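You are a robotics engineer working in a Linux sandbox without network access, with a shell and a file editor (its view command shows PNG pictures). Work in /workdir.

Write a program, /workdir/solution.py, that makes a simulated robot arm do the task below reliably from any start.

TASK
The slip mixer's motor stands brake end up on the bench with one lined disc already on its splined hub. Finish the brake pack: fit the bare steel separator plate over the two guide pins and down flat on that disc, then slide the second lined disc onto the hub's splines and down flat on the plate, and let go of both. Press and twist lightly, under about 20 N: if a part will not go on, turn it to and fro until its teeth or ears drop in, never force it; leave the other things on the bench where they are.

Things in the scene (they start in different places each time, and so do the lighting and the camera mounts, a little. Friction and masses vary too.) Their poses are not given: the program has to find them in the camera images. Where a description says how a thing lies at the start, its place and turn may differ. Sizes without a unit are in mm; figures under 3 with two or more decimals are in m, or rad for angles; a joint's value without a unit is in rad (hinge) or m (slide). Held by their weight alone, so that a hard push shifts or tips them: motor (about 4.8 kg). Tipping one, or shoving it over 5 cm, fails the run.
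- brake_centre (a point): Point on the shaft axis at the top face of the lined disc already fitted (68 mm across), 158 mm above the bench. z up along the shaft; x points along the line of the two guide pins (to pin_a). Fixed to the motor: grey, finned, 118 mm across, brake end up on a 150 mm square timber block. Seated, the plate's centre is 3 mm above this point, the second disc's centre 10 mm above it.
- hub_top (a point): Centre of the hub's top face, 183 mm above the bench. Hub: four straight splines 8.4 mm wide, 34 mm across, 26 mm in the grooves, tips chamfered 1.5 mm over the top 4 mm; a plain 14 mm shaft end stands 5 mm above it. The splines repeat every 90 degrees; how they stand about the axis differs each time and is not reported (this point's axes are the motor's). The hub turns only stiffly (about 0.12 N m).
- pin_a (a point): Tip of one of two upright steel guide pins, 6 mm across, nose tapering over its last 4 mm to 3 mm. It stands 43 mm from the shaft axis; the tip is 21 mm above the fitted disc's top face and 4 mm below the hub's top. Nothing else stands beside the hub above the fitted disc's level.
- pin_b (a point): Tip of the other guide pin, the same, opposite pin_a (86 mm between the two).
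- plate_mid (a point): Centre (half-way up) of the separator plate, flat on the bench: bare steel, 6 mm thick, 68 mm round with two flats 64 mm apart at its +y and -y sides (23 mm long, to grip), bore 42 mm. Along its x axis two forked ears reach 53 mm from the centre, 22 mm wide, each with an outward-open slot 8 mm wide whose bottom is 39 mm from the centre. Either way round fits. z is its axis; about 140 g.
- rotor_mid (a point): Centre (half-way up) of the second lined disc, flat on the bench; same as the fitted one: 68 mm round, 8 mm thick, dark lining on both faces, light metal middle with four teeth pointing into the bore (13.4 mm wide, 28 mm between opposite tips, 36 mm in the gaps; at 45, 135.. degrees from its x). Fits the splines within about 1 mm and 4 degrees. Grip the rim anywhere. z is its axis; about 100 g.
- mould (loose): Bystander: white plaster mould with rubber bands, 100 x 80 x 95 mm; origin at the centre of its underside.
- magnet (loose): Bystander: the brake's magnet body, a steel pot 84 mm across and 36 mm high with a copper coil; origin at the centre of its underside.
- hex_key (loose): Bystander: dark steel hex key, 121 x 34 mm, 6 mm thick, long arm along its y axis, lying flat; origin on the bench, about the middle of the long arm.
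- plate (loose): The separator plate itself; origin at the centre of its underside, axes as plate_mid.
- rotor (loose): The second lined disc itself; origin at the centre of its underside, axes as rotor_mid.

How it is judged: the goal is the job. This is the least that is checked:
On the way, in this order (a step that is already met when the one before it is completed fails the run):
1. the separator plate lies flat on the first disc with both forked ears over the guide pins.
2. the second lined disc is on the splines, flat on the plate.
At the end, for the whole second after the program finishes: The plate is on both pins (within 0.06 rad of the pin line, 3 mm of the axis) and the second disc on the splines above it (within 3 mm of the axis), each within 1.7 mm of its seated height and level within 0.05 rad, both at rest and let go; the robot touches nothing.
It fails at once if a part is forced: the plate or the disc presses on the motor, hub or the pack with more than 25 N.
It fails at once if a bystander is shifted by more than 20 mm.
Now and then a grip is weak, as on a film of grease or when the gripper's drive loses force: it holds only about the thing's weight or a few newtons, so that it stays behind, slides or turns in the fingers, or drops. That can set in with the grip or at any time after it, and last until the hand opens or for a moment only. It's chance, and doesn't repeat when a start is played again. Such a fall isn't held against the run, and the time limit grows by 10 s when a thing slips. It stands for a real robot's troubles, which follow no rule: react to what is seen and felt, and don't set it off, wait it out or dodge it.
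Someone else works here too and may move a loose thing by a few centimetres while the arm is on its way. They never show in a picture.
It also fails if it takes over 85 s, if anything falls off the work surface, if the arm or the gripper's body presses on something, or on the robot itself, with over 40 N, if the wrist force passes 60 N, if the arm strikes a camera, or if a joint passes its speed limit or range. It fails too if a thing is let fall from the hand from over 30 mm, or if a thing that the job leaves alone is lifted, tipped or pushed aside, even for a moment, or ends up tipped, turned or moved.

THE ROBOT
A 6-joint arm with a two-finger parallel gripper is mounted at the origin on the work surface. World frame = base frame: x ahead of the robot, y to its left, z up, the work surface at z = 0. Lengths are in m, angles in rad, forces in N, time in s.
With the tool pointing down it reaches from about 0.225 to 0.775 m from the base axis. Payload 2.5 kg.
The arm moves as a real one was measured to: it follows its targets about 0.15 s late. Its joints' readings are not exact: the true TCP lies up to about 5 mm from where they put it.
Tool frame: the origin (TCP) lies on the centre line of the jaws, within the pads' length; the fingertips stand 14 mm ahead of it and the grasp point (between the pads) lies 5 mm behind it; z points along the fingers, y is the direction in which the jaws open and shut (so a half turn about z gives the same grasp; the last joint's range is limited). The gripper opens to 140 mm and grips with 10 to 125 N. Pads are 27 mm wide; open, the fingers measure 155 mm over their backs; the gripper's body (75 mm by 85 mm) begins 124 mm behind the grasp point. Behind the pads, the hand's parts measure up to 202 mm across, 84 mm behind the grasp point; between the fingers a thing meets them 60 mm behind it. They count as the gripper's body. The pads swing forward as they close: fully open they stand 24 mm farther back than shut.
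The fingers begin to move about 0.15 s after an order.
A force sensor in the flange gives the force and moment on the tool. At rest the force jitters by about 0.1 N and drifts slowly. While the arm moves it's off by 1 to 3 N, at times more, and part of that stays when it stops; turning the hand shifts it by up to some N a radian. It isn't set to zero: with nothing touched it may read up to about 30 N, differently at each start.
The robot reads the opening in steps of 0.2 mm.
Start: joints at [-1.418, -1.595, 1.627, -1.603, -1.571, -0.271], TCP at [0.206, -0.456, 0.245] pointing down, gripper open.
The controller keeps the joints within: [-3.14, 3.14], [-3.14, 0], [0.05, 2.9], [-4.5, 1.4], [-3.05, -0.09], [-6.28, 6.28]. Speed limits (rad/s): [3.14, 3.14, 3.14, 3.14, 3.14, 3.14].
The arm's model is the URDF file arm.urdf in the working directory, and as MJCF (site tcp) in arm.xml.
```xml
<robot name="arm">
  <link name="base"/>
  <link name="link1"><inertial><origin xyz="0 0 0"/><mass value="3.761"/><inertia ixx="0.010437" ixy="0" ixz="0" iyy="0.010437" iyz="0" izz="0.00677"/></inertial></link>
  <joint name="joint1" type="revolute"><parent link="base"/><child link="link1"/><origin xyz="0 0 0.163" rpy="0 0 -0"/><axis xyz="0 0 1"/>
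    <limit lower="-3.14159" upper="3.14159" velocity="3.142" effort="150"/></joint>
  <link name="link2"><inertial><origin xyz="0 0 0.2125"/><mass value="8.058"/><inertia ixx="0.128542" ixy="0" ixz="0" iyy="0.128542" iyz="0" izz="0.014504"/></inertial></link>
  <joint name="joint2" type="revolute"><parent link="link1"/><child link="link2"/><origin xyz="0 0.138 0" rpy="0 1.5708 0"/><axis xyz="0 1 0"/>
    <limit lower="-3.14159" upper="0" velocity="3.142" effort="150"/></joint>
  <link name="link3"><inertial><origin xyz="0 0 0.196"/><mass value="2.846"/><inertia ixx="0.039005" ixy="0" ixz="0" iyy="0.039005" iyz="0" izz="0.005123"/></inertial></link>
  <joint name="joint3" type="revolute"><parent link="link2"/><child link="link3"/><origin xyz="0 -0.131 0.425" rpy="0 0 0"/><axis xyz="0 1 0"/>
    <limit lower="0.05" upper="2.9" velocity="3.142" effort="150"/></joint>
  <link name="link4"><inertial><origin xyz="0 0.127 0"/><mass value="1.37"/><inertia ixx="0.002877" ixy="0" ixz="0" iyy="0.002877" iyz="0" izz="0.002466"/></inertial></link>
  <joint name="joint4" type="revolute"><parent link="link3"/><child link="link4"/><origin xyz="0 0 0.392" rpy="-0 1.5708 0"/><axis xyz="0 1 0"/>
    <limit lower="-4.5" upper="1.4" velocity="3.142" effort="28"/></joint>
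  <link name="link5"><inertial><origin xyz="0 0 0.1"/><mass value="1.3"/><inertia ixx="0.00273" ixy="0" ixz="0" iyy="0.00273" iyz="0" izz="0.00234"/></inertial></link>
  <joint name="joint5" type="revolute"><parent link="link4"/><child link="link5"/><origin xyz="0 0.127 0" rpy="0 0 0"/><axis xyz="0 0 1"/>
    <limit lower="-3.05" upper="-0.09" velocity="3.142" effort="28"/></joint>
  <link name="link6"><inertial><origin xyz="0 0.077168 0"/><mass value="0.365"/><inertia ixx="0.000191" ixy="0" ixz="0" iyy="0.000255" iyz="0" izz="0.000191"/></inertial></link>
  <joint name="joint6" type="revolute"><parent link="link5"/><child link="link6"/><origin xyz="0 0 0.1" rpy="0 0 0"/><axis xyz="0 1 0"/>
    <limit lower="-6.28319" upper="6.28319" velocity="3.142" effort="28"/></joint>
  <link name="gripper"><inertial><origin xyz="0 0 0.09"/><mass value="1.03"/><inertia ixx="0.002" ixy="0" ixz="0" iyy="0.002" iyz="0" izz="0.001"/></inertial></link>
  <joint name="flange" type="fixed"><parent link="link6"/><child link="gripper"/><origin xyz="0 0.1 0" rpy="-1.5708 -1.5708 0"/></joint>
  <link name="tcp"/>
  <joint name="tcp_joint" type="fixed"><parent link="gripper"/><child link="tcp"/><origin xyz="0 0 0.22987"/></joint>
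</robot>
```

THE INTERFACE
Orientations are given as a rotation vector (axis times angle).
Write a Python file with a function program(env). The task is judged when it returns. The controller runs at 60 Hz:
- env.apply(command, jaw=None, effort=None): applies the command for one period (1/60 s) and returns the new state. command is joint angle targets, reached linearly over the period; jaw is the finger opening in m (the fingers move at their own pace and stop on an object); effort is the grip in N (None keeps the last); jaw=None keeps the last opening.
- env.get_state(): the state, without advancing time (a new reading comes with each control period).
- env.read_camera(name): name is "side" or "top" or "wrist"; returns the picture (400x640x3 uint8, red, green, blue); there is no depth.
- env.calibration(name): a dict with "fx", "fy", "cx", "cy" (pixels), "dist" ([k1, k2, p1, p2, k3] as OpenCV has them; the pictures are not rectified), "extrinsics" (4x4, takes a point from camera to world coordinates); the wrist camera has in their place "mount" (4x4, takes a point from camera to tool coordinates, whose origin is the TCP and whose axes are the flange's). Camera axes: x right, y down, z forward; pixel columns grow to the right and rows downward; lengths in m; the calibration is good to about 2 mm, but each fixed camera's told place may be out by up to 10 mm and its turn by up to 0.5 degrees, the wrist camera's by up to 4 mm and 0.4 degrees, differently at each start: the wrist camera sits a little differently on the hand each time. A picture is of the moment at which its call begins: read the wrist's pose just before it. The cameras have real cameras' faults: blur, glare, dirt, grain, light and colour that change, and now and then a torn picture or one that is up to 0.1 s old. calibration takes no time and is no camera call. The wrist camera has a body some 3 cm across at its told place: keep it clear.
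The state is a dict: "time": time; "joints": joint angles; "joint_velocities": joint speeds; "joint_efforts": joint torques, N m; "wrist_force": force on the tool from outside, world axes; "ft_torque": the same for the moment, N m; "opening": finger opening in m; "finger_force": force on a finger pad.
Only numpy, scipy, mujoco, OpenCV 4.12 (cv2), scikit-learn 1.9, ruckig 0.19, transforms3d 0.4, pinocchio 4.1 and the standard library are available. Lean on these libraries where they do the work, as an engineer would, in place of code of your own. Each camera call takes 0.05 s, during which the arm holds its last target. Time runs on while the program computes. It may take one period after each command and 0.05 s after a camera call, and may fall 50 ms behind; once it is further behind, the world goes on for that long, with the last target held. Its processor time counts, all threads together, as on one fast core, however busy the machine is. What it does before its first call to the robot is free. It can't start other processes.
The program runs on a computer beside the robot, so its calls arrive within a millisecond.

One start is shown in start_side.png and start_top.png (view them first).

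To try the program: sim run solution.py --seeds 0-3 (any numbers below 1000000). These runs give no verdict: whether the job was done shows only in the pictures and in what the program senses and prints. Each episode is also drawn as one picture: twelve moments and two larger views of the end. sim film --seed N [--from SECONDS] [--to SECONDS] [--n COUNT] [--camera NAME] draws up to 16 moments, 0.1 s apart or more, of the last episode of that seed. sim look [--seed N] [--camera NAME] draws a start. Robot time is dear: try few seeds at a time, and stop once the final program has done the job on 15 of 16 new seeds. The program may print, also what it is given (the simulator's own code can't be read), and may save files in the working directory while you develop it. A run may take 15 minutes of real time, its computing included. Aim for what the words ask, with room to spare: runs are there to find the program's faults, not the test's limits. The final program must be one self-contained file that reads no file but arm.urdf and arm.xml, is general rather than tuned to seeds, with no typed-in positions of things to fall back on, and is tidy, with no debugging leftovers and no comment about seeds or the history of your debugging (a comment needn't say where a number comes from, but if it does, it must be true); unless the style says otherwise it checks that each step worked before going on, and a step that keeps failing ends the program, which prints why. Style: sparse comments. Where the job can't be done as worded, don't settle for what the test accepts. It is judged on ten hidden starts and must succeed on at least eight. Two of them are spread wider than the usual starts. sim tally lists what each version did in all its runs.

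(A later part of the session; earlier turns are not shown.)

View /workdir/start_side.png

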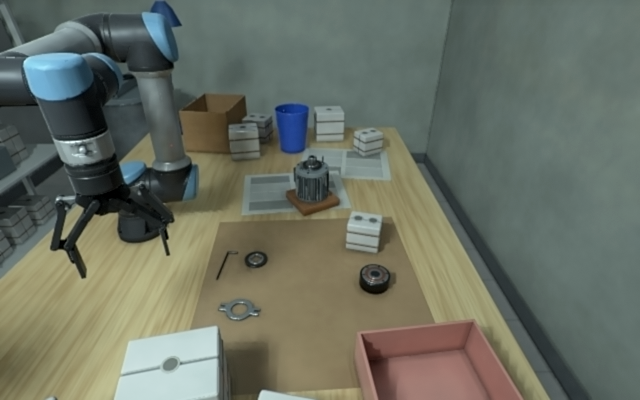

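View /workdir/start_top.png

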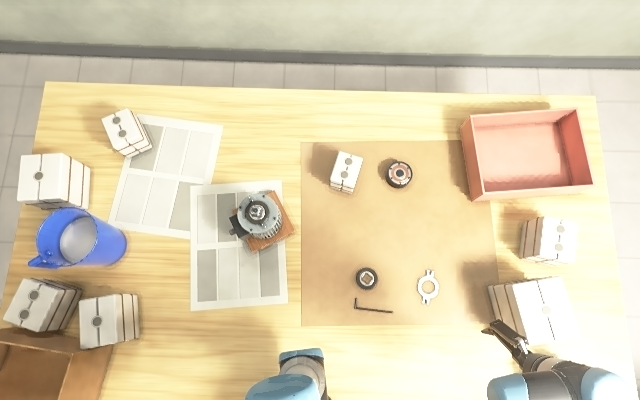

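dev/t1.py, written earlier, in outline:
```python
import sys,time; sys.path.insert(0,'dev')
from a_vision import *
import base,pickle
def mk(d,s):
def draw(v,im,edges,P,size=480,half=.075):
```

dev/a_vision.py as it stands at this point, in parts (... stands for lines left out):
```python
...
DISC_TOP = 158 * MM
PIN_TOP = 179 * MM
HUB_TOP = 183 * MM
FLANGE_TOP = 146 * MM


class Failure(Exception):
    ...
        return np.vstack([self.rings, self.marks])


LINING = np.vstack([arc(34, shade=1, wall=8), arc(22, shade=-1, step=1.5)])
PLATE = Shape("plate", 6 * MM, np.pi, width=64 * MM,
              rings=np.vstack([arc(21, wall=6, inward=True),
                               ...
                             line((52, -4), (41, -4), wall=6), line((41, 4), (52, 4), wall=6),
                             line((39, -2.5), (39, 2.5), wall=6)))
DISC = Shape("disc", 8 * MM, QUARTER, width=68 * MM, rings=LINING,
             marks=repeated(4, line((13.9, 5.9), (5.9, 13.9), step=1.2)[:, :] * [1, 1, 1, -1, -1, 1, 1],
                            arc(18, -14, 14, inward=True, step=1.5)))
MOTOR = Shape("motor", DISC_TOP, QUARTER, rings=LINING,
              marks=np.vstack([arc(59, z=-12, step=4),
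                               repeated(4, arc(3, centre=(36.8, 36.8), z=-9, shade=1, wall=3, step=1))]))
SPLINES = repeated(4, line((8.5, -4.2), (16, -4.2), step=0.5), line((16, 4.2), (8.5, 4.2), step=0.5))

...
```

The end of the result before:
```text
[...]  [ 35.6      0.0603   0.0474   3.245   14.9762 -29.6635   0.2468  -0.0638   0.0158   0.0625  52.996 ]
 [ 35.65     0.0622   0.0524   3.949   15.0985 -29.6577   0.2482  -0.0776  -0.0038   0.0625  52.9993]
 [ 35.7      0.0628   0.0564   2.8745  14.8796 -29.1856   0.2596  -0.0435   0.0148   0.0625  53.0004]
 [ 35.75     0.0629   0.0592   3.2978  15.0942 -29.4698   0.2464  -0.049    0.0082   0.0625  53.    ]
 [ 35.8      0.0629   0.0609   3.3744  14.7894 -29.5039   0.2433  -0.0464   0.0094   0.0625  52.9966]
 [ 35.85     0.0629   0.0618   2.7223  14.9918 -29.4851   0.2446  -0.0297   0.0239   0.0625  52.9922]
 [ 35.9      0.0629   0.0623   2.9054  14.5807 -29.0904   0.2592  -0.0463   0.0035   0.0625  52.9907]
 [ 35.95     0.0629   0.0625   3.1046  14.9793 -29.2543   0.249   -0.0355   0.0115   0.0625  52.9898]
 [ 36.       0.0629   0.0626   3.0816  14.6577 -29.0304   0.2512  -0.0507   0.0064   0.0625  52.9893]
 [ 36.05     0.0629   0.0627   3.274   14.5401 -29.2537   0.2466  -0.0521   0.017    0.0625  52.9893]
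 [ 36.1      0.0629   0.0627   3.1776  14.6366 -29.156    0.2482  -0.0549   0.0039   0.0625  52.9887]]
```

```bash
cd /workdir; python - <<'E'
s=open('dev/a_vision.py').read()
s=s.replace("FLANGE_TOP = 146 * MM\n","")
s=s.replace("arc(22, shade=-1, step=1.5)","arc(22.4, shade=-1, step=1.5)")
s=s.replace("""             marks=repeated(4, line((13.9, 5.9), (5.9, 13.9), step=1.2)[:, :] * [1, 1, 1, -1, -1, 1, 1],
                            arc(18, -14, 14, inward=True, step=1.5)))""","""             marks=repeated(4, line((5.9, 13.9), (13.9, 5.9), step=1.2),
                            line((15.0, 5.5), (16.3, 6.8), step=0.6), line((16.3, -6.8), (15.0, -5.5), step=0.6),
                            arc(18, -14, 14, inward=True, step=1.5)))""")
s=s.replace("arc(59, z=-12, step=4)","arc(58.8, z=-13.5, step=4)").replace("arc(3, centre=(36.8, 36.8), z=-9,","arc(3.4, centre=(36.95, 36.95), z=-9.3,")
s+='''

def pin_line(view, motor):
    """The bolts repeat every quarter turn; the pins and the dark terminal box tell which quarter it is."""
    def brightness(placed, xs, ys, z):
        x, y = np.meshgrid(xs, ys)
        points = np.dstack([x, y, np.full(x.shape, z)]) * MM @ placed[:3, :3].T + placed[:3, 3]
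        return sample(view.image, view.project(points))[..., 0]

    options = [motor @ pose([0, 0, 0], k * QUARTER) for k in range(4)]
    box = np.array([brightness(o, np.arange(-20, 21, 2), np.arange(63, 71, 2), -13).mean() for o in options])
    pins = np.array([np.abs(np.diff(brightness(o, np.arange(39, 49), np.arange(-7, 8), 0))).mean()
                     for o in options])
    pins += np.roll(pins, 2)
    return options[np.argmax(np.log(pins + 1) - np.log(box + 10))]


def spline_turn(views, motor):
    """World yaw of the hub's splines."""
    angles = np.radians(np.arange(0, 90, 0.5))
    hubs = motor @ np.array([pose([0, 0, HUB_TOP - DISC_TOP], angle) for angle in angles])
    scores = sum(view.match(SPLINES, hubs) for view in views)
    smooth = sum(np.roll(scores, k) * (9 - abs(k)) for k in range(-8, 9))
    return yaw_of(hubs[np.argmax(smooth)])


def crowding(view, centre, yaws):
    """For each hand yaw, the share of the fingers' way down to centre that is not bare bench."""
    image, seen, points = view.plan(centre[:2] - 0.1, centre[:2] + 0.1, 0.0, 2 * MM)
    offsets = points[..., :2] - centre[:2]
    distance = np.linalg.norm(offsets, axis=-1)
    seen &= distance > 39 * MM
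    image = cv2.blur(image, (3, 3))
    brightness, warmth = image[..., 0], image[..., 1] / (image[..., 0] + 10)
    taken = np.maximum(np.clip(1.5 - 2 * warmth / max(np.percentile(warmth[seen], 65), 0.02), 0, 1),
                       brightness < 0.4 * np.median(brightness[seen]))
    weight = seen * np.clip((0.105 - distance) / 0.04, 0, 1)
    lanes = [weight * (abs(offsets @ heading(yaw)) < 28 * MM) for yaw in yaws]
    return np.array([(lane * taken).sum() / (lane.sum() + 1e-6) for lane in lanes])
'''
open('dev/a_vision.py','w').write(s)
E
cat > dev/b_task.py <<'E'


# ---------------------------------------------------------------- robot

LAG = 0.145
GRIP_FORCE = 40.0
TRAVEL_HEIGHT = 0.225
WIDE = 0.115


def tip_reach(opening):
    """How far the fingertips stand ahead of the TCP; the pads swing on links of about 0.1 m."""
    return 14 * MM - 0.1 * (1 - np.sqrt(1 - (opening / 0.2 - 0.06) ** 2))


def tool_pose(target):
    """Targets are x, y, z, yaw and a lean about the jaw axis; yaw is the camera's side of the hand."""
    return pose(target[:3], target[3]) @ np.diag([1.0, -1, -1, 1]) @ transform([0, 0, 0, 0, target[4], 0])


class Robot:
    def __init__(self, env):
        self.model = mujoco.MjModel.from_xml_path("arm.xml")
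        self.data = mujoco.MjData(self.model)
        self.env = env
        self.state = env.get_state()
        self.joints = np.array(self.state["joints"])
        self.target = np.r_[self.tool[:3, 3], yaw_of(self.tool), 0.0]
        self.wrist = env.calibration("wrist")
        self.mount = np.array(self.wrist["mount"])
        self.jaw = self.state["opening"]

    @property
    def tool(self):
        return self.forward(self.state["joints"])

    @property
    def wrench(self):
        return np.r_[self.state["wrist_force"], self.state["ft_torque"][2]]

    def forward(self, joints):
        self.data.qpos[:] = joints
        mujoco.mj_kinematics(self.model, self.data)
        matrix = np.eye(4)
        matrix[:3, :3], matrix[:3, 3] = self.data.site("tcp").xmat.reshape(3, 3), self.data.site("tcp").xpos
        return matrix

    def inverse(self, target, joints):
        goal, jacobian = tool_pose(target), np.zeros((6, 6))
        for _ in range(40):
            now = self.forward(joints)
            error = np.r_[goal[:3, 3] - now[:3, 3], Rotation.from_matrix(goal[:3, :3] @ now[:3, :3].T).as_rotvec()]
            if abs(error).max() < 1e-5:
                if np.all((joints > self.model.jnt_range[:, 0] + 0.02) & (joints < self.model.jnt_range[:, 1] - 0.02)):
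                    return joints
                break
            mujoco.mj_comPos(self.model, self.data)
            mujoco.mj_jacSite(self.model, self.data, jacobian[:3], jacobian[3:], self.model.site("tcp").id)
            joints = joints + np.clip(np.linalg.solve(jacobian, error), -0.3, 0.3)
        raise Failure(f"{np.round(target[:3], 3)} is out of reach")

    def step(self, target):
        self.joints = self.inverse(target, self.joints)
        self.target = np.array(target, float)
        self.state = self.env.apply(self.joints, jaw=self.jaw, effort=GRIP_FORCE)

    def wait(self, seconds):
        """Holds still and returns the mean wrench."""
        readings = []
        for _ in range(round(seconds / DT)):
            self.step(self.target)
            readings.append(self.wrench)
        return np.mean(readings, axis=0)

    def move(self, position, yaw=None, lean=0.0, speed=0.5, limit=None):
        """A straight minimum-jerk move; with a force limit, backs off and fails on meeting something."""
        start = self.target
        change = np.r_[position, start[3] if yaw is None else yaw, lean] - start
        path = [self.joints]
        for share in np.linspace(0.125, 1, 8):
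            path.append(self.inverse(start + share * change, path[-1]))
        distance, swing = np.linalg.norm(change[:3]), 8 * abs(np.diff(path, axis=0)).max()
        duration = max(1.875 * distance / speed, np.sqrt(5.8 * distance / 1.6),
                       1.875 * swing / 2.3, np.sqrt(5.8 * swing / 9), 0.15)
        before = self.wrench
        for u in np.linspace(0, 1, int(duration / DT) + 2)[1:]:
            self.step(start + change * u ** 3 * (10 - 15 * u + 6 * u * u))
            if limit and self.wrench[2] - before[2] > limit:
                self.recoil(3 * MM)
                raise Failure("the hand met something on its way down")

    def recoil(self, height):
        """Brings the target, which runs ahead of the arm, back to just above the arm."""
        goal = np.r_[self.tool[:2, 3], self.tool[2, 3] + height, self.target[3:]]
        while (gap := np.linalg.norm(goal - self.target)) > 1e-9:
            self.step(self.target + (goal - self.target) * min(1.0, 8 * MM / gap))

    def travel(self, xy, yaw, height=TRAVEL_HEIGHT, speed=0.5):
        if self.target[2] < TRAVEL_HEIGHT - 0.02:
            self.move([*self.target[:2], TRAVEL_HEIGHT], speed=speed)
        self.move([*xy, height], yaw, speed=speed)

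    def feel_down(self, floor, speed=7 * MM):
        """Lowers the hand until it touches, and returns the height at which it did."""
        rest = self.wait(0.1)
        while self.wrench[2] - rest[2] < 3.5:
            if self.target[2] < floor:
                raise Failure("felt nothing where the bench should be")
            self.step(self.target - [0, 0, speed * DT, 0, 0])
        height = self.tool[2, 3]
        self.recoil(0.5 * MM)
        return height

    def look(self, frames=3):
        """A wrist picture from a standstill; the median of several is rid of tears and grain."""
        for _ in range(40):
            if abs(self.state["joints"] - self.joints).max() < 6e-4:
                break
            self.step(self.target)
        self.wait(0.08)
        tool, opening = self.tool, self.state["opening"]
        picture = middle([self.env.read_camera("wrist") for _ in range(frames)])
        return View(picture, self.wrist, tool @ self.mount, tool, opening)

    def overview(self):
        calibration = self.env.calibration("top")
        picture = middle([self.env.read_camera("top") for _ in range(3)])
        return View(picture, calibration, np.array(calibration["extrinsics"]))

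    def aim(self, point, height, yaw, lean=0.0):
        """Brings the camera to the given height straight above point."""
        offset = tool_pose([0, 0, 0, yaw, lean])[:3, :3] @ self.mount[:3, 3]
        self.move(np.r_[point[:2], height] - offset, yaw, lean)


def middle(pictures):
    a, b, c = pictures
    return np.maximum(np.minimum(a, b), np.minimum(np.maximum(a, b), c))


# ---------------------------------------------------------------- task

BENCH = np.array([0.2, -0.62]), np.array([0.8, 0.55])
STATIONS = (0.42, -0.15), (0.42, 0.2), (0.3, -0.3)
GLIMPSED, SEEN = 0.5, 0.6
ATTEMPTS = 5
HELD = np.array([5 * MM, 5 * MM, 0.01 * MM, 1e-4, 1e-4, 0.2])


def outward(xy):
    return np.arctan2(xy[1], xy[0])


class Job:
    def __init__(self, env):
        self.robot = Robot(env)
        self.overview = self.robot.overview()
        self.motor = None
        self.splines = None

    def run(self):
        self.measure_brake()
        self.assemble(PLATE, DISC_TOP)
        self.assemble(DISC, DISC_TOP + PLATE.top)
        self.robot.wait(0.3)

    def sightings(self, shape, last=None):
        """Places worth a closer look, the cheapest to come by first."""
        if last is not None:
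            yield last
        else:
            yield from self.glimpses(self.overview, shape)
        for station in STATIONS:
            self.robot.travel(station, 0.0, height=0.3)
            yield from self.glimpses(self.robot.look(), shape)
            yield from self.glimpses(self.robot.overview(), shape)

    def glimpses(self, view, shape):
        for score, placed in search(view, shape, *BENCH, shape.top, 4):
            on_motor = self.motor is not None and np.linalg.norm((placed - self.motor)[:2, 3]) < 0.07
            if score > GLIMPSED and not on_motor and 0.22 < np.linalg.norm(placed[:2, 3]) < 0.8:
                yield placed[:2, 3]

    def measure_brake(self):
        """Finds the axis, pin line and splines, and calibrates the wrist camera on them."""
        robot = self.robot
        robot.jaw = WIDE
        for xy in self.sightings(MOTOR):
            yaw = outward(xy)
            robot.aim(xy, 0.45, yaw)
            above = robot.look()
            score, motor = search(above, MOTOR, xy - 0.05, xy + 0.05, DISC_TOP, 2)[0]
            if score > SEEN:
                break
        else:
            raise Failure("the motor is nowhere to be seen")
        motor = pin_line(above, motor)
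        pins = nearest(yaw_of(motor), np.pi, yaw)

        robot.aim(motor[:3, 3], HUB_TOP + 0.14, yaw, lean=-0.33)
        close = robot.look()
        robot.move(robot.target[:3] + [0, 0, 0.08], lean=-0.15)
        views = [above, close]
        for turn in (nearest(pins + QUARTER, np.pi, yaw), pins):
            robot.move([*motor[:2, 3], TRAVEL_HEIGHT], turn)
            views.append(robot.look())

        motor, correction = fit(views, MOTOR.edges, motor, FLAT, MOUNT_ERROR)
        robot.mount = robot.mount @ correction
        for view in views:
            view.camera = view.camera @ correction
        self.splines = spline_turn([close], fit([close], MOTOR.edges, motor)[0])
        motor = fit(views[-1:], MOTOR.edges, motor, HELD)[0]
        if views[-1].match(MOTOR.edges, motor) < GLIMPSED:
            raise Failure("the pictures of the brake do not agree")
        self.motor = pose(motor[:3, 3], nearest(yaw_of(motor), np.pi, pins))
        print(f"brake at {np.round(motor[:3, 3], 4)}, pins {np.degrees(yaw_of(self.motor)):.1f} deg, "
              f"splines {np.degrees(self.splines):.1f} deg")

    def level(self, height):
        """A true height on the motor as the arm and its camera measure it."""
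        return self.motor[2, 3] + height - DISC_TOP

    def hand_yaw(self, shape, turn_in_hand):
        """The hand's yaw that lines the part up, with the fingers as far from the pins as can be."""
        pins = yaw_of(self.motor)
        return nearest((pins if shape is PLATE else self.splines) - turn_in_hand, shape.period, pins)

    def assemble(self, shape, seat):
        last, astray = None, None
        for _ in range(ATTEMPTS):
            at_brake = astray is not None
            try:
                if astray is None:
                    view, placed = self.find(shape, last)
                    last = placed[:2, 3]
                    grip = self.pick_from_bench(shape, view, placed)
                    grip = self.check_lift(shape, grip)
                else:
                    grip = self.pick_from_brake(shape, astray)
                at_brake = True
                self.robot.travel(self.motor[:2, 3], self.hand_yaw(shape, yaw_of(grip)), speed=0.4)
                self.insert(shape, self.check_hold(shape, grip, last), seat)
            except Failure as why:
                print(f"{shape.name}: {why}")
            self.let_go(shape)
            astray = self.on_brake(shape, seat) if at_brake else None
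            if astray is not None and self.seated(shape, astray, seat):
                print(f"{shape.name} seated at {self.robot.state['time']:.1f} s")
                return
        raise Failure(f"the {shape.name} is not seated after {ATTEMPTS} attempts")

    def find(self, shape, last):
        self.robot.jaw = shape.width + 18 * MM
        for xy in self.sightings(shape, last):
            self.robot.travel(xy - 0.03 * heading(outward(xy)), outward(xy))
            view = self.robot.look()
            score, placed = search(view, shape, xy - 0.12, xy + 0.12, shape.top, 3)[0]
            if score > SEEN:
                return view, placed
        raise Failure("nowhere to be seen")

    def grasp_yaw(self, shape, view, placed):
        usual = outward(placed[:2, 3])
        if shape is PLATE:
            return nearest(yaw_of(placed), np.pi, usual)
        yaws = usual + np.radians(np.arange(-90, 90, 5))
        off_square = np.array([self.hand_yaw(shape, yaw_of(placed) - yaw) for yaw in yaws]) - yaw_of(self.motor)
        to_motor = (self.motor - placed)[:2, 3]
        gap = np.hypot(to_motor @ heading(yaws), np.maximum(abs(to_motor @ heading(yaws + QUARTER)) - 0.08, 0))
        cost = (crowding(view, placed[:3, 3], yaws) + 0.02 * abs(yaws - usual) + 0.05 * abs(off_square)
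                + 20 * np.maximum(0.11 - gap, 0))
        return yaws[np.argmin(cost)]

    def pick_from_bench(self, shape, view, placed):
        robot = self.robot
        yaw = self.grasp_yaw(shape, view, placed)
        robot.move([*placed[:2, 3], TRAVEL_HEIGHT - 0.02], yaw)
        robot.move([*placed[:2, 3], 0.05], speed=0.35, limit=10)
        near = robot.look()
        score, found = search(near, shape, placed[:2, 3] - 0.05, placed[:2, 3] + 0.05, shape.top, 2)[0]
        if score < SEEN or np.linalg.norm((found - placed)[:2, 3]) > 15 * MM:
            raise Failure("it has been moved")
        if shape is PLATE:
            yaw = nearest(yaw_of(found), np.pi, yaw)
        touch = found[2, 3] - shape.top + tip_reach(robot.jaw)
        robot.move([*found[:2, 3], touch + 10 * MM], yaw, limit=8)
        robot.wait(0.15)
        touch = robot.feel_down(touch - 10 * MM)
        swing = tip_reach(shape.width - 3 * MM) - tip_reach(robot.jaw)
        robot.move([*robot.target[:2], touch + swing + 0.8 * MM])
        view = robot.look()
        placed = fit([near, view], shape.edges, found)[0]
        if view.match(shape.edges, placed) < GLIMPSED:
            raise Failure("it is no longer between the fingers")
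        return self.grasp(shape, placed)

    def pick_from_brake(self, shape, placed):
        robot = self.robot
        robot.jaw = shape.width + 18 * MM
        pins = yaw_of(self.motor)
        yaw = nearest(yaw_of(placed), np.pi, pins) if shape is PLATE else pins
        robot.travel(placed[:2, 3], yaw)
        robot.move([*placed[:2, 3], placed[2, 3] - shape.top + tip_reach(shape.width) + MM], speed=0.04, limit=6)
        robot.wait(0.2)
        grip = self.grasp(shape, placed)
        robot.move([*robot.target[:2], TRAVEL_HEIGHT], speed=0.04)
        return grip

    def hand(self):
        """The measured pose of the TCP with z up, in which frame grips are given."""
        return self.robot.tool @ np.diag([1.0, -1, -1, 1])

    def grasp(self, shape, placed):
        robot = self.robot
        grip = np.linalg.inv(self.hand()) @ placed
        grip = pose([grip[0, 3], 0, grip[2, 3]], yaw_of(grip))
        robot.jaw = shape.width - 20 * MM
        robot.wait(0.5)
        self.grip_opening = robot.state["opening"]
        if not self.holding(shape):
            raise Failure("the fingers did not close on it")
        return grip

    def holding(self, shape):
        return abs(self.robot.state["opening"] - shape.width + 3 * MM) < 8 * MM

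    def see_held(self, shape, grip):
        """The grip as it looks now: taken as level at its known depth, and with all six axes free."""
        view = self.robot.look()
        if not self.holding(shape):
            raise Failure("it fell from the hand")
        expected = self.hand() @ grip
        level = search(view, shape, expected[:2, 3] - 10 * MM, expected[:2, 3] + 10 * MM, expected[2, 3], 1, HELD)[0][1]
        kept = fit([view], shape.edges, expected, HELD)[0]
        if view.match(shape.edges, kept) > view.match(shape.edges, level) - 0.08:
            level = kept
        free = fit([view], shape.edges, level, LOOSE)[0]
        to_hand = np.linalg.inv(self.hand())
        return view.match(shape.edges, free), to_hand @ level, to_hand @ free

    def check_lift(self, shape, grip):
        robot = self.robot
        start = robot.target[:3].copy()
        robot.move(start + [0, 0, 25 * MM], speed=0.1)
        score, level, free = self.see_held(shape, grip)
        weak = robot.state["finger_force"] < 0.6 * GRIP_FORCE
        slid = abs(robot.state["opening"] - self.grip_opening) > 0.7 * MM
        if weak or slid or score < GLIMPSED or tilt_of(free) > 0.1 or abs(level[0, 3]) > 6 * MM:
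            self.set_down(start[2])
            raise Failure("it slipped in the fingers")
        return level

    def check_hold(self, shape, grip, origin):
        score, level, free = self.see_held(shape, grip)
        if score < 0.4 or tilt_of(free) > 0.12:
            self.robot.travel(origin, outward(origin), speed=0.3)
            self.set_down(tip_reach(shape.width))
            raise Failure("it tipped in the fingers")
        change = np.linalg.inv(grip) @ level
        moved = np.linalg.norm(change[:2, 3]) > MM or abs(nearest(yaw_of(change), shape.period, 0)) * shape.period > 0.08
        return level if moved else grip

    def set_down(self, height):
        robot = self.robot
        robot.move([*robot.target[:2], height + 14 * MM], speed=0.3, limit=8)
        robot.wait(0.15)
        robot.feel_down(height - 10 * MM, speed=9 * MM)

    def let_go(self, shape):
        robot = self.robot
        robot.jaw = shape.width + 14 * MM
        robot.wait(0.45)
        robot.move([*robot.target[:2], max(robot.target[2], TRAVEL_HEIGHT)], speed=0.35)

    def insert(self, shape, grip, seat):
        """Lowers the part with a light press, giving way sideways and turning it to and fro when it stops."""
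        robot = self.robot
        pins, yaw = yaw_of(self.motor), self.hand_yaw(shape, yaw_of(grip))
        centre = self.motor[:2, 3].copy()
        below = shape.top - grip[2, 3]
        top, bottom = self.level(HUB_TOP) + below, self.level(seat) + below

        def above(xy, turn):
            return xy - pose([0, 0, 0], turn)[:2, :2] @ grip[:2, 3]

        robot.move([*above(centre, yaw), top + 5 * MM], yaw, speed=0.1, limit=6)
        robot.wait(0.25)
        rest = robot.wait(0.15)
        sweeps, rate, lever = ((2, -2, 4, -4, 7, -7), 0.07, 43 * MM) if shape is PLATE else \
                              ((7, -7, 18, -18, 100, -100), 0.33, 25 * MM)
        turns = list(np.clip(yaw + np.radians(sweeps), pins - 0.87, pins + 0.87))
        wrench, heights, searched = np.zeros(4), [], 0.0
        while self.holding(shape):
            wrench += 0.5 * (robot.wrench - rest - wrench)
            sideways = wrench[:2] * max(0.0, 1 - 1.5 / (np.linalg.norm(wrench[:2]) + 1e-9))
            twist = wrench[3] - np.clip(wrench[3], -0.05, 0.05)
            load = np.linalg.norm([max(wrench[2], 0), 0.7 * np.linalg.norm(sideways), 0.5 * twist / lever])
            height = robot.tool[2, 3]
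            heights.append(height)
            stopped = len(heights) > 20 and heights[-20] - height < 0.3 * MM and load > 3
            if height < bottom - 5 * MM or (stopped and height < bottom + 5 * MM):
                robot.recoil(0.0)
                return
            if not turns or len(heights) * DT > 22:
                robot.move([*robot.target[:2], top + 5 * MM], speed=0.02) if height > top - 2 * MM else robot.recoil(0.0)
                raise Failure("it would not go on")

            centre += np.clip(0.3 * MM * sideways, -3 * MM, 3 * MM) * DT
            centre = np.clip(centre, self.motor[:2, 3] - 4 * MM, self.motor[:2, 3] + 4 * MM)
            yaw += np.clip(0.12 * twist, -0.1, 0.1) * DT
            if stopped:
                searched += DT
                yaw += np.clip(turns[0] - yaw, -rate * DT, rate * DT)
                if abs(turns[0] - yaw) < 1e-6 or twist * np.sign(yaw - turns[0]) > 0.12:
                    turns.pop(0)
            wobble = min(0.5 * searched, 1.5) * MM * heading(3.0 * searched)
            lead = np.clip(0.07 * MM * (11.5 - load), -0.8 * MM, None)
            if load < 2.5 and bottom + 5 * MM < height < top - 9 * MM:
                lead += 0.5 * MM
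            robot.step([*above(centre + wobble, yaw), height - lead, yaw, 0])
        robot.recoil(0.0)
        raise Failure("it slipped from the hand on the way down")

    def on_brake(self, shape, seat):
        """Where the part lies on the brake, or None."""
        robot = self.robot
        robot.jaw = WIDE
        robot.travel(self.motor[:2, 3], yaw_of(self.motor))
        robot.wait(0.2)
        view, axis = robot.look(), self.motor[:2, 3]
        found = []
        for height in np.linspace(seat, HUB_TOP, 3):
            placed = search(view, shape, axis - 0.02, axis + 0.02, self.level(height) + shape.top, 1)[0][1]
            found.append(fit([view], shape.edges, placed, LOOSE)[0])
        found.append(fit([view], shape.edges, pose([*axis, self.level(seat) + shape.top],
                                                   yaw_of(self.motor) if shape is PLATE else self.splines), LOOSE)[0])
        scores = view.match(shape.edges, np.array(found))
        return found[np.argmax(scores)] if scores.max() > 0.45 else None

    def seated(self, shape, placed, seat):
        error = np.linalg.inv(self.motor) @ placed
        on_pins = shape is DISC or abs(nearest(yaw_of(error), np.pi, 0)) < 0.06
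        return (on_pins and np.linalg.norm(error[:2, 3]) < 3 * MM and tilt_of(error) < 0.1
                and abs(error[2, 3] - (seat + shape.top - DISC_TOP)) < 6 * MM)


def program(env):
    cv2.setNumThreads(1)
    try:
        Job(env).run()
    except Failure as why:
        print(f"Stopped: {why}")
E
cat > dev/rec.py <<'E'


import pickle, time as _time
_program=program
class _Env:
    def __init__(s,env): s.e=env; s.log=[]; s.shots=[]; s.cal={c:env.calibration(c) for c in('side','top','wrist')}; s.ev=[]
    def calibration(s,c): return s.cal[c]
    def get_state(s): return s.e.get_state()
    def apply(s,q,jaw=None,effort=None):
        if '_inject' in globals(): jaw,effort=_inject(s,jaw,effort)
        st=s.e.apply(q,jaw,effort); s.st=st
        s.log.append(np.r_[st['time'],q,st['joints'],st['wrist_force'],st['ft_torque'],st['opening'],st['finger_force'],jaw]); return st
    def read_camera(s,c):
        st=s.e.get_state(); im=s.e.read_camera(c); s.shots.append(dict(cam=c,q=st['joints'],im=im,op=st['opening'],t=st['time'])); return im
def _desc(r):
    if isinstance(r,tuple): return ' | '.join(map(_desc,r))
    if isinstance(r,np.ndarray) and r.shape==(4,4): return f"{np.round(r[:3,3]*1e3,1)} y{np.degrees(yaw_of(r)):.1f} t{np.degrees(tilt_of(r)):.1f}"
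    if isinstance(r,(float,np.floating,np.ndarray)): return str(np.round(r,3))
    return '' if isinstance(r,View) else str(r)
def program(env):
    e=_Env(env)
    def wrap(n):
        f=getattr(Job,n)
        def g(self,*a,**k):
            t0=self.robot.state['time']; e.phase=(n,getattr(a[0],'name','') if a else '',t0); r=None
            try:
                r=f(self,*a,**k); return r
            finally:
                e.ev.append((n,t0,self.robot.state['time'],[getattr(x,'name',x) for x in a if not isinstance(x,View)],_desc(r),self.motor,self.splines,self.robot.mount))
                if n in _SHOW: print(f"  [{t0:.1f}-{self.robot.state['time']:.1f}] {n} {_desc(r)}")
                e.phase=('after '+n,e.phase[1],self.robot.state['time'])
        setattr(Job,n,g)
    for n in _WRAP:
        if hasattr(Job,n): wrap(n)
    try: _program(e)
    finally:
        key=int(abs(e.cal['top']['extrinsics'][0,3])*1e7)%100000
        print('rec',key); pickle.dump(dict(cal=e.cal,log=np.array(e.log),shots=e.shots,ev=e.ev),open(f'data/r_{key}.pkl','wb'))
_SHOW=('find','pick_from_bench','pick_from_brake','see_held','insert','on_brake','set_down')
_WRAP=_SHOW+('measure_brake','let_go','grasp_yaw')
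E
cat dev/a_vision.py dev/b_task.py > solution.py; cat solution.py dev/rec.py > dev/run.py; sim run dev/run.py --seeds 0
```

```text
seed 0: ran (45.5 s, 1.23 s of it while the program computed)
  peaks (forces smoothed over 0.04 s; joint_speed as a share of its limit): {'wrist_N': 10.01, 'joint_speed': 0.7}
  printed:
    brake at [0.5082 0.1896 0.1592], pins -32.8 deg, splines -4.4 deg
      [8.1-10.6] find  | [ 582.4 -294.6    8.8] y176.2 t0.0
      [10.6-16.0] pick_from_bench [-0.1  0.  -6.3] y179.9 t0.0
      [16.5-16.8] see_held 0.842 | [ 0.5 -0.2 -6.3] y179.9 t0.0 | [ 0.2 -0.4 -8.3] y179.6 t2.6
      [20.1-20.4] see_held 0.756 | [ 0.6 -0.  -6.3] y180.0 t0.0 | [ 0.1 -0.2 -8.9] y179.8 t2.8
      [20.4-25.7] insert None
      [26.6-27.1] on_brake [508.3 189.7 164.7] y147.2 t1.2
    plate seated at 27.1 s
      [27.1-29.1] find  | [523.4  -8.5   7.4] y2.4 t0.0
      [29.1-34.1] pick_from_bench [-0.   0.  -5.4] y28.2 t0.0
      [34.6-35.0] see_held 0.798 | [ 0.2 -0.3 -5.4] y28.1 t0.0 | [-0.2 -0.4 -7. ] y27.8 t1.5
      [36.9-37.3] see_held 0.808 | [ 0.3 -0.2 -5.4] y28.0 t0.0 | [-0.2 -0.4 -7.2] y27.9 t0.9
      [37.3-42.4] insert None
      [43.3-43.8] on_brake [508.1 189.8 171.9] y38.7 t3.4
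    disc seated at 43.8 s
    rec 27117
seed 0 drawn, picture: /workdir/pics/film_4_0.png
1 run
```

View /workdir/pics/film_4_0.png

```bash
cd /workdir; cat > dev/an.py <<'E'
import sys; sys.path.insert(0,'.'); sys.path.insert(0,'dev')
from t1 import draw,sheet,base,pickle
from solution import *
def load(k):
    d=pickle.load(open(f'data/r_{k}.pkl','rb')); sh=d['shots']; out=[]
    for i in range(0,len(sh)-2,3):
        s=dict(sh[i]); s['raw']=[x['im'] for x in sh[i:i+3]]; s['im']=middle(s['raw']); out.append(s)
    d['looks']=out; return d
def view(d,s,mount=None):
    c=d['cal'][s['cam']]
    if s['cam']!='wrist': return View(s['im'],c,c['extrinsics'])
    T=base.fk(s['q']); return View(s['im'],c,T@(d['ev'][-1][7] if mount is None else mount),T,s['op'])
def trace(d,t0,t1,n=6):
    L=d['log']; L=L[(L[:,0]>=t0)&(L[:,0]<=t1)]; r=L[:8,13:19].mean(0)
    for l in L[::n]:
        c=base.fk(l[1:7]); m=base.fk(l[7:13]); print(f"{l[0]:.2f} cmd {np.round(c[:3,3]*1e3,1)} {np.degrees(yaw_of(c)):.1f} z {m[2,3]*1e3:.1f} F {np.round(l[13:16]-r[:3],1)} Mz {l[18]-r[5]:.2f} op {l[19]*1e3:.1f} ff {l[20]:.1f}")
def zoom(s,c=(338,218),h=65,size=390):
    return cv2.resize(cv2.getRectSubPix(s['im'][...,::-1].copy(),(2*h,2*h),c),(size,size),interpolation=cv2.INTER_CUBIC)
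def looks(d):
    ims=[]
    for s in d['looks']:
        im=cv2.resize(s['im'][:,120:520,::-1],(390,390)) if s['cam']=='top' else zoom(s,(335,175),130)
        cv2.putText(im,f"{s['t']:.1f}",(5,20),0,.7,(0,0,255),2); ims.append(im)
    sheet(ims,5)
E
python - <<'E'
import sys; sys.path.insert(0,'dev')
from an import *
d=load(27117); trace(d,21,26.2,9); print(); trace(d,38,43,9); looks(d)
E
```

View /workdir/data/m.png

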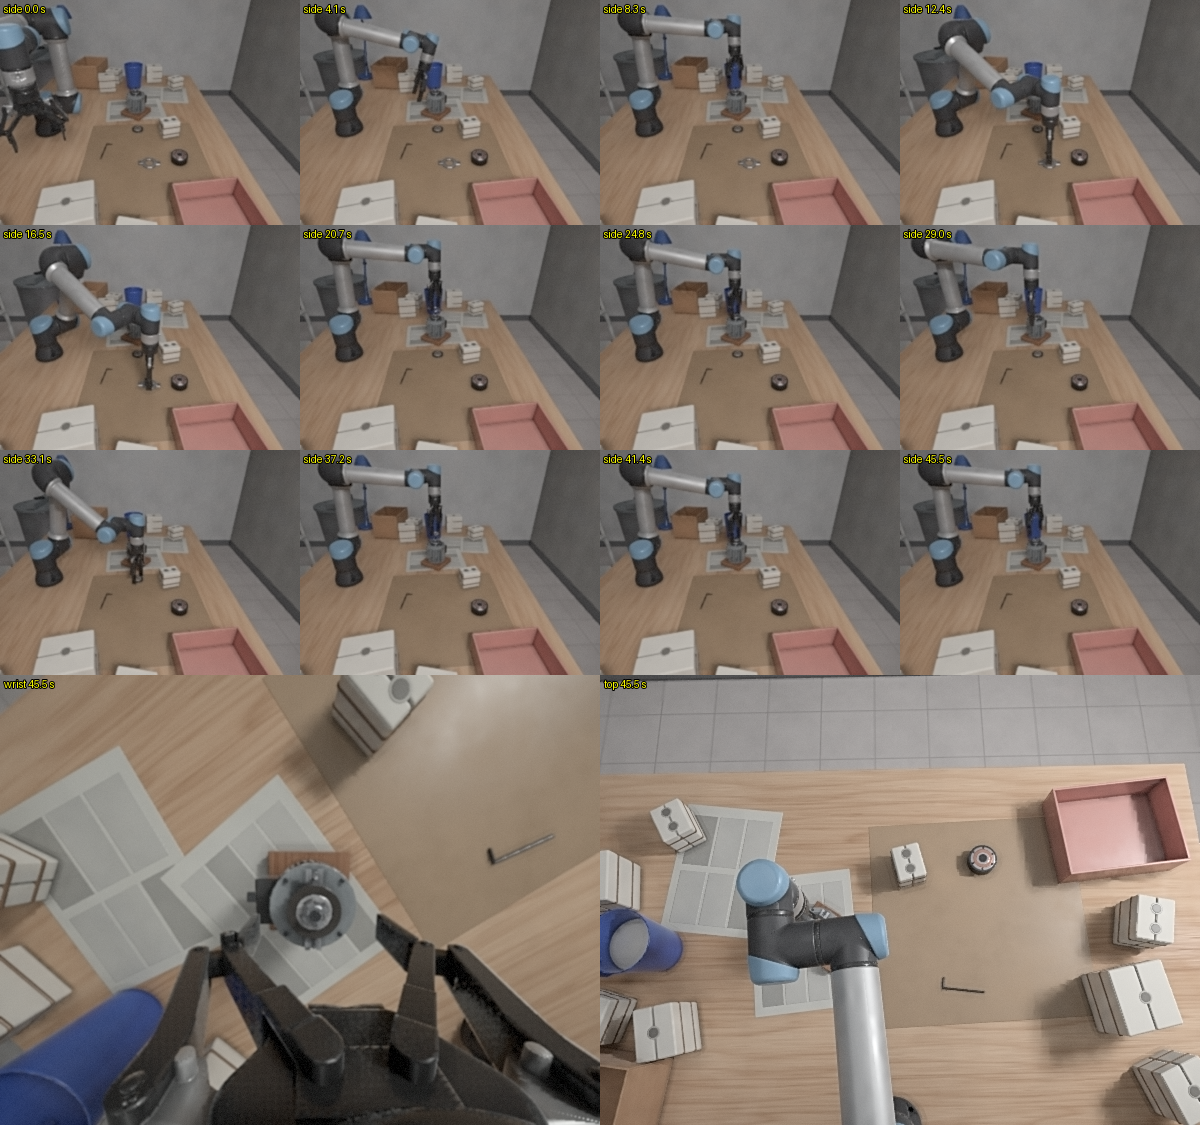

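```text
21.01 cmd [507.9 190.  201.5] -32.7 z 205.4 F [-0.6  0.5 -0.4] Mz 0.00 op 61.1 ff 40.6
21.16 cmd [507.9 190.  201.5] -32.7 z 201.9 F [ 0.2 -0.1  0.3] Mz -0.00 op 61.1 ff 40.6
21.31 cmd [507.9 190.  201.5] -32.7 z 201.4 F [-0.3  0.2  0.4] Mz 0.01 op 61.1 ff 40.6
21.46 cmd [507.9 190.  200.5] -32.7 z 201.3 F [-0.2  0.5  0.7] Mz 0.00 op 61.1 ff 40.6
21.61 cmd [507.9 190.  199.6] -32.7 z 200.3 F [-0.1  0.4  0.2] Mz 0.01 op 61.1 ff 40.6
21.76 cmd [507.9 190.  198.7] -32.7 z 199.4 F [0.2 0.7 0.5] Mz -0.00 op 61.1 ff 40.6
21.91 cmd [507.9 190.  197.8] -32.7 z 198.5 F [0.2 0.2 0.9] Mz 0.00 op 61.1 ff 40.6
22.06 cmd [507.9 190.  196.8] -32.7 z 197.5 F [-0.   0.4  0.7] Mz 0.01 op 61.1 ff 40.6
22.21 cmd [507.9 190.  195.9] -32.7 z 196.6 F [0.2 0.1 0.1] Mz 0.01 op 61.1 ff 40.6
22.36 cmd [507.9 190.  195. ] -32.7 z 195.7 F [-0.1  0.8  0.6] Mz -0.00 op 61.1 ff 40.6
22.51 cmd [507.9 190.  194.1] -32.7 z 194.8 F [0.  0.6 0.7] Mz 0.01 op 61.1 ff 40.6
22.66 cmd [507.9 190.  193.1] -32.7 z 193.8 F [-0.1  0.1  0.4] Mz 0.00 op 61.1 ff 40.6
22.81 cmd [507.9 190.  192.2] -32.7 z 192.9 F [-0.   0.3  0.2] Mz 0.00 op 61.1 ff 40.6
22.96 cmd [507.9 190.  191.3] -32.7 z 192.0 F [-0.3  0.6  0.2] Mz -0.00 op 61.1 ff 40.6
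23.11 cmd [507.9 190.  190.4] -32.7 z 191.1 F [-0.  -0.2  0.6] Mz -0.00 op 61.1 ff 40.6
23.26 cmd [507.9 190.  189.4] -32.7 z 190.1 F [-0.2  0.1  0.6] Mz 0.00 op 61.1 ff 40.6
23.41 cmd [507.9 190.  188.5] -32.7 z 189.2 F [-0.2  0.1  0.5] Mz -0.00 op 61.1 ff 40.6
23.56 cmd [507.9 190.  187.6] -32.7 z 188.3 F [0.4 0.1 0.5] Mz -0.00 op 61.1 ff 40.6
23.71 cmd [507.9 190.  186.1] -32.7 z 187.3 F [-0.5 -0.4  0.5] Mz 0.00 op 61.1 ff 40.6
23.86 cmd [507.9 190.  184.9] -32.7 z 186.0 F [ 0.2 -0.1  0.2] Mz 0.00 op 61.1 ff 40.6
24.01 cmd [507.9 190.  183.5] -32.7 z 184.6 F [-0.4 -0.   0.2] Mz 0.00 op 61.1 ff 40.6
24.16 cmd [507.9 190.  182.1] -32.7 z 183.2 F [0.2 0.1 0.5] Mz -0.01 op 61.1 ff 40.6
24.31 cmd [507.9 190.  180.7] -32.7 z 181.8 F [ 0.3 -0.5  0.3] Mz -0.01 op 61.1 ff 40.6
24.46 cmd [507.9 190.  179.2] -32.7 z 180.4 F [-0.3 -0.6  0.5] Mz 0.00 op 61.1 ff 40.6
24.61 cmd [507.9 190.  177.8] -32.7 z 179.0 F [0.4 0.5 0.9] Mz -0.01 op 61.1 ff 40.6
24.76 cmd [507.9 190.  176.4] -32.7 z 177.6 F [-1.   0.5  0.3] Mz 0.01 op 61.1 ff 40.6
24.91 cmd [507.9 190.  175.5] -32.7 z 176.2 F [-0.7  0.5  0.4] Mz 0.01 op 61.1 ff 40.6
25.06 cmd [507.9 190.  174.5] -32.7 z 175.2 F [ 0.1 -0.1  0.4] Mz -0.00 op 61.1 ff 40.6
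25.21 cmd [507.9 190.  173.6] -32.7 z 174.3 F [0.  0.1 0.5] Mz 0.01 op 61.1 ff 40.6
25.36 cmd [507.9 190.  172.6] -32.7 z 173.3 F [-0.2  0.2  0.2] Mz -0.00 op 61.1 ff 40.6
25.51 cmd [507.9 190.  172.4] -32.7 z 172.8 F [-1.4 -0.6  7.4] Mz 0.03 op 61.1 ff 41.1
25.66 cmd [507.9 190.  172.5] -32.7 z 172.8 F [-1.4 -0.2  6.8] Mz 0.03 op 61.1 ff 41.1
25.81 cmd [508.  190.1 172.8] -32.7 z 172.9 F [-1.1 -0.3  5.3] Mz 0.02 op 61.1 ff 40.9
25.96 cmd [508.  190.1 172.8] -32.7 z 172.8 F [-0.1 -0.2  2.4] Mz 0.01 op 75.0 ff 0.0
26.11 cmd [508.  190.1 172.8] -32.7 z 172.8 F [ 0.2 -0.   2.6] Mz 0.01 op 78.0 ff 0.0

38.00 cmd [508.1 190.  202.6] -32.5 z 203.6 F [ 0.5  0.2 -0.4] Mz -0.00 op 64.7 ff 40.7
38.15 cmd [508.1 190.  202.6] -32.5 z 202.6 F [ 0.1 -0.4  0.1] Mz -0.00 op 64.7 ff 40.7
38.30 cmd [508.1 190.  201.7] -32.5 z 202.5 F [ 0.5 -0.3 -0.1] Mz -0.00 op 64.7 ff 40.7
38.45 cmd [508.1 190.  201.1] -32.5 z 201.8 F [ 0.4 -0.4  0.1] Mz -0.01 op 64.7 ff 40.7
38.60 cmd [508.1 190.  200.2] -32.5 z 200.9 F [ 0.1 -0.2 -0.1] Mz -0.01 op 64.7 ff 40.7
38.75 cmd [508.1 190.  199.3] -32.5 z 200.0 F [ 0.6  0.1 -0.2] Mz -0.01 op 64.7 ff 40.7
38.90 cmd [508.1 190.  198.4] -32.5 z 199.1 F [ 0.5 -0.5  0.4] Mz -0.00 op 64.7 ff 40.7
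39.05 cmd [508.1 190.  197.5] -32.5 z 198.2 F [0.5 0.1 0.5] Mz -0.00 op 64.7 ff 40.7
39.20 cmd [508.1 190.  196.7] -32.5 z 197.4 F [-0.2  0.5 -0.1] Mz 0.00 op 64.7 ff 40.7
39.35 cmd [508.1 190.  195.8] -32.5 z 196.5 F [-0.1  0.3  0.2] Mz -0.01 op 64.7 ff 40.7
39.50 cmd [508.1 190.  194.9] -32.5 z 195.6 F [-0.2  0.1  0.3] Mz 0.00 op 64.7 ff 40.7
39.65 cmd [508.1 190.  194. ] -32.5 z 194.7 F [0.2 0.4 0.4] Mz -0.01 op 64.7 ff 40.7
39.80 cmd [508.1 190.  193.2] -32.5 z 193.8 F [-0.1  0.1  0.3] Mz -0.00 op 64.7 ff 40.7
39.95 cmd [508.1 190.  192.3] -32.5 z 193.0 F [0.4 0.3 0.4] Mz -0.00 op 64.7 ff 40.7
40.10 cmd [508.1 190.  191.4] -32.5 z 192.1 F [-0.1 -0.1  0.1] Mz -0.00 op 64.7 ff 40.7
40.25 cmd [508.1 190.  190.5] -32.5 z 191.2 F [ 0.1 -0.3  0.3] Mz 0.00 op 64.7 ff 40.7
40.40 cmd [508.1 190.  189.6] -32.5 z 190.3 F [0.3 0.  0.4] Mz -0.01 op 64.7 ff 40.7
40.55 cmd [508.1 190.  188.8] -32.5 z 189.4 F [0.5 0.1 0.4] Mz -0.01 op 64.7 ff 40.7
40.70 cmd [508.1 190.  187.9] -32.5 z 188.6 F [ 0.4 -0.1  0.6] Mz -0.00 op 64.7 ff 40.7
40.85 cmd [508.1 190.  186.2] -32.5 z 187.4 F [-0.2  0.4  0.3] Mz 0.01 op 64.7 ff 40.7
41.00 cmd [508.1 190.  184.9] -32.5 z 186.0 F [-0.3  0.   0.4] Mz -0.00 op 64.7 ff 40.7
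41.15 cmd [508.1 190.  183.6] -32.5 z 184.7 F [-0.1  0.1  0.7] Mz -0.01 op 64.7 ff 40.7
41.30 cmd [508.1 190.  182.7] -32.5 z 183.3 F [ 0.7 -0.1  0.1] Mz -0.01 op 64.7 ff 40.7
41.45 cmd [508.1 190.  181.6] -32.5 z 182.3 F [ 0.8 -0.4  0.1] Mz -0.00 op 64.7 ff 40.7
41.60 cmd [508.1 190.  180.7] -32.5 z 181.4 F [ 0.5  0.2 -0. ] Mz 0.00 op 64.7 ff 40.7
41.75 cmd [508.1 190.  179.8] -32.5 z 180.5 F [0.3 0.5 0.1] Mz -0.00 op 64.7 ff 40.7
41.90 cmd [508.1 190.  178.9] -32.5 z 179.6 F [ 0.3 -0.4  0.3] Mz 0.00 op 64.7 ff 40.7
42.05 cmd [508.1 190.  178. ] -32.5 z 178.8 F [ 0.5 -0.2 -0.2] Mz -0.00 op 64.7 ff 40.7
42.20 cmd [508.1 190.  177.7] -32.5 z 178.2 F [-0.7 -0.2  5.8] Mz 0.02 op 64.7 ff 41.1
42.35 cmd [508.1 190.  177.8] -32.5 z 178.2 F [-0.7 -0.8  5.8] Mz 0.01 op 64.7 ff 41.1
42.50 cmd [508.3 190.  178.2] -32.5 z 178.2 F [-0.6 -0.8  4. ] Mz 0.01 op 64.7 ff 41.0
42.65 cmd [508.3 190.  178.2] -32.5 z 178.2 F [ 0.4 -0.7  1.3] Mz -0.01 op 78.6 ff 0.0
42.80 cmd [508.3 190.  178.2] -32.5 z 178.2 F [ 0.6 -0.4  1.1] Mz -0.00 op 82.0 ff 0.0
42.95 cmd [508.3 190.  179.7] -32.5 z 178.2 F [ 0.7 -0.2  1.4] Mz -0.01 op 82.0 ff 0.0
```

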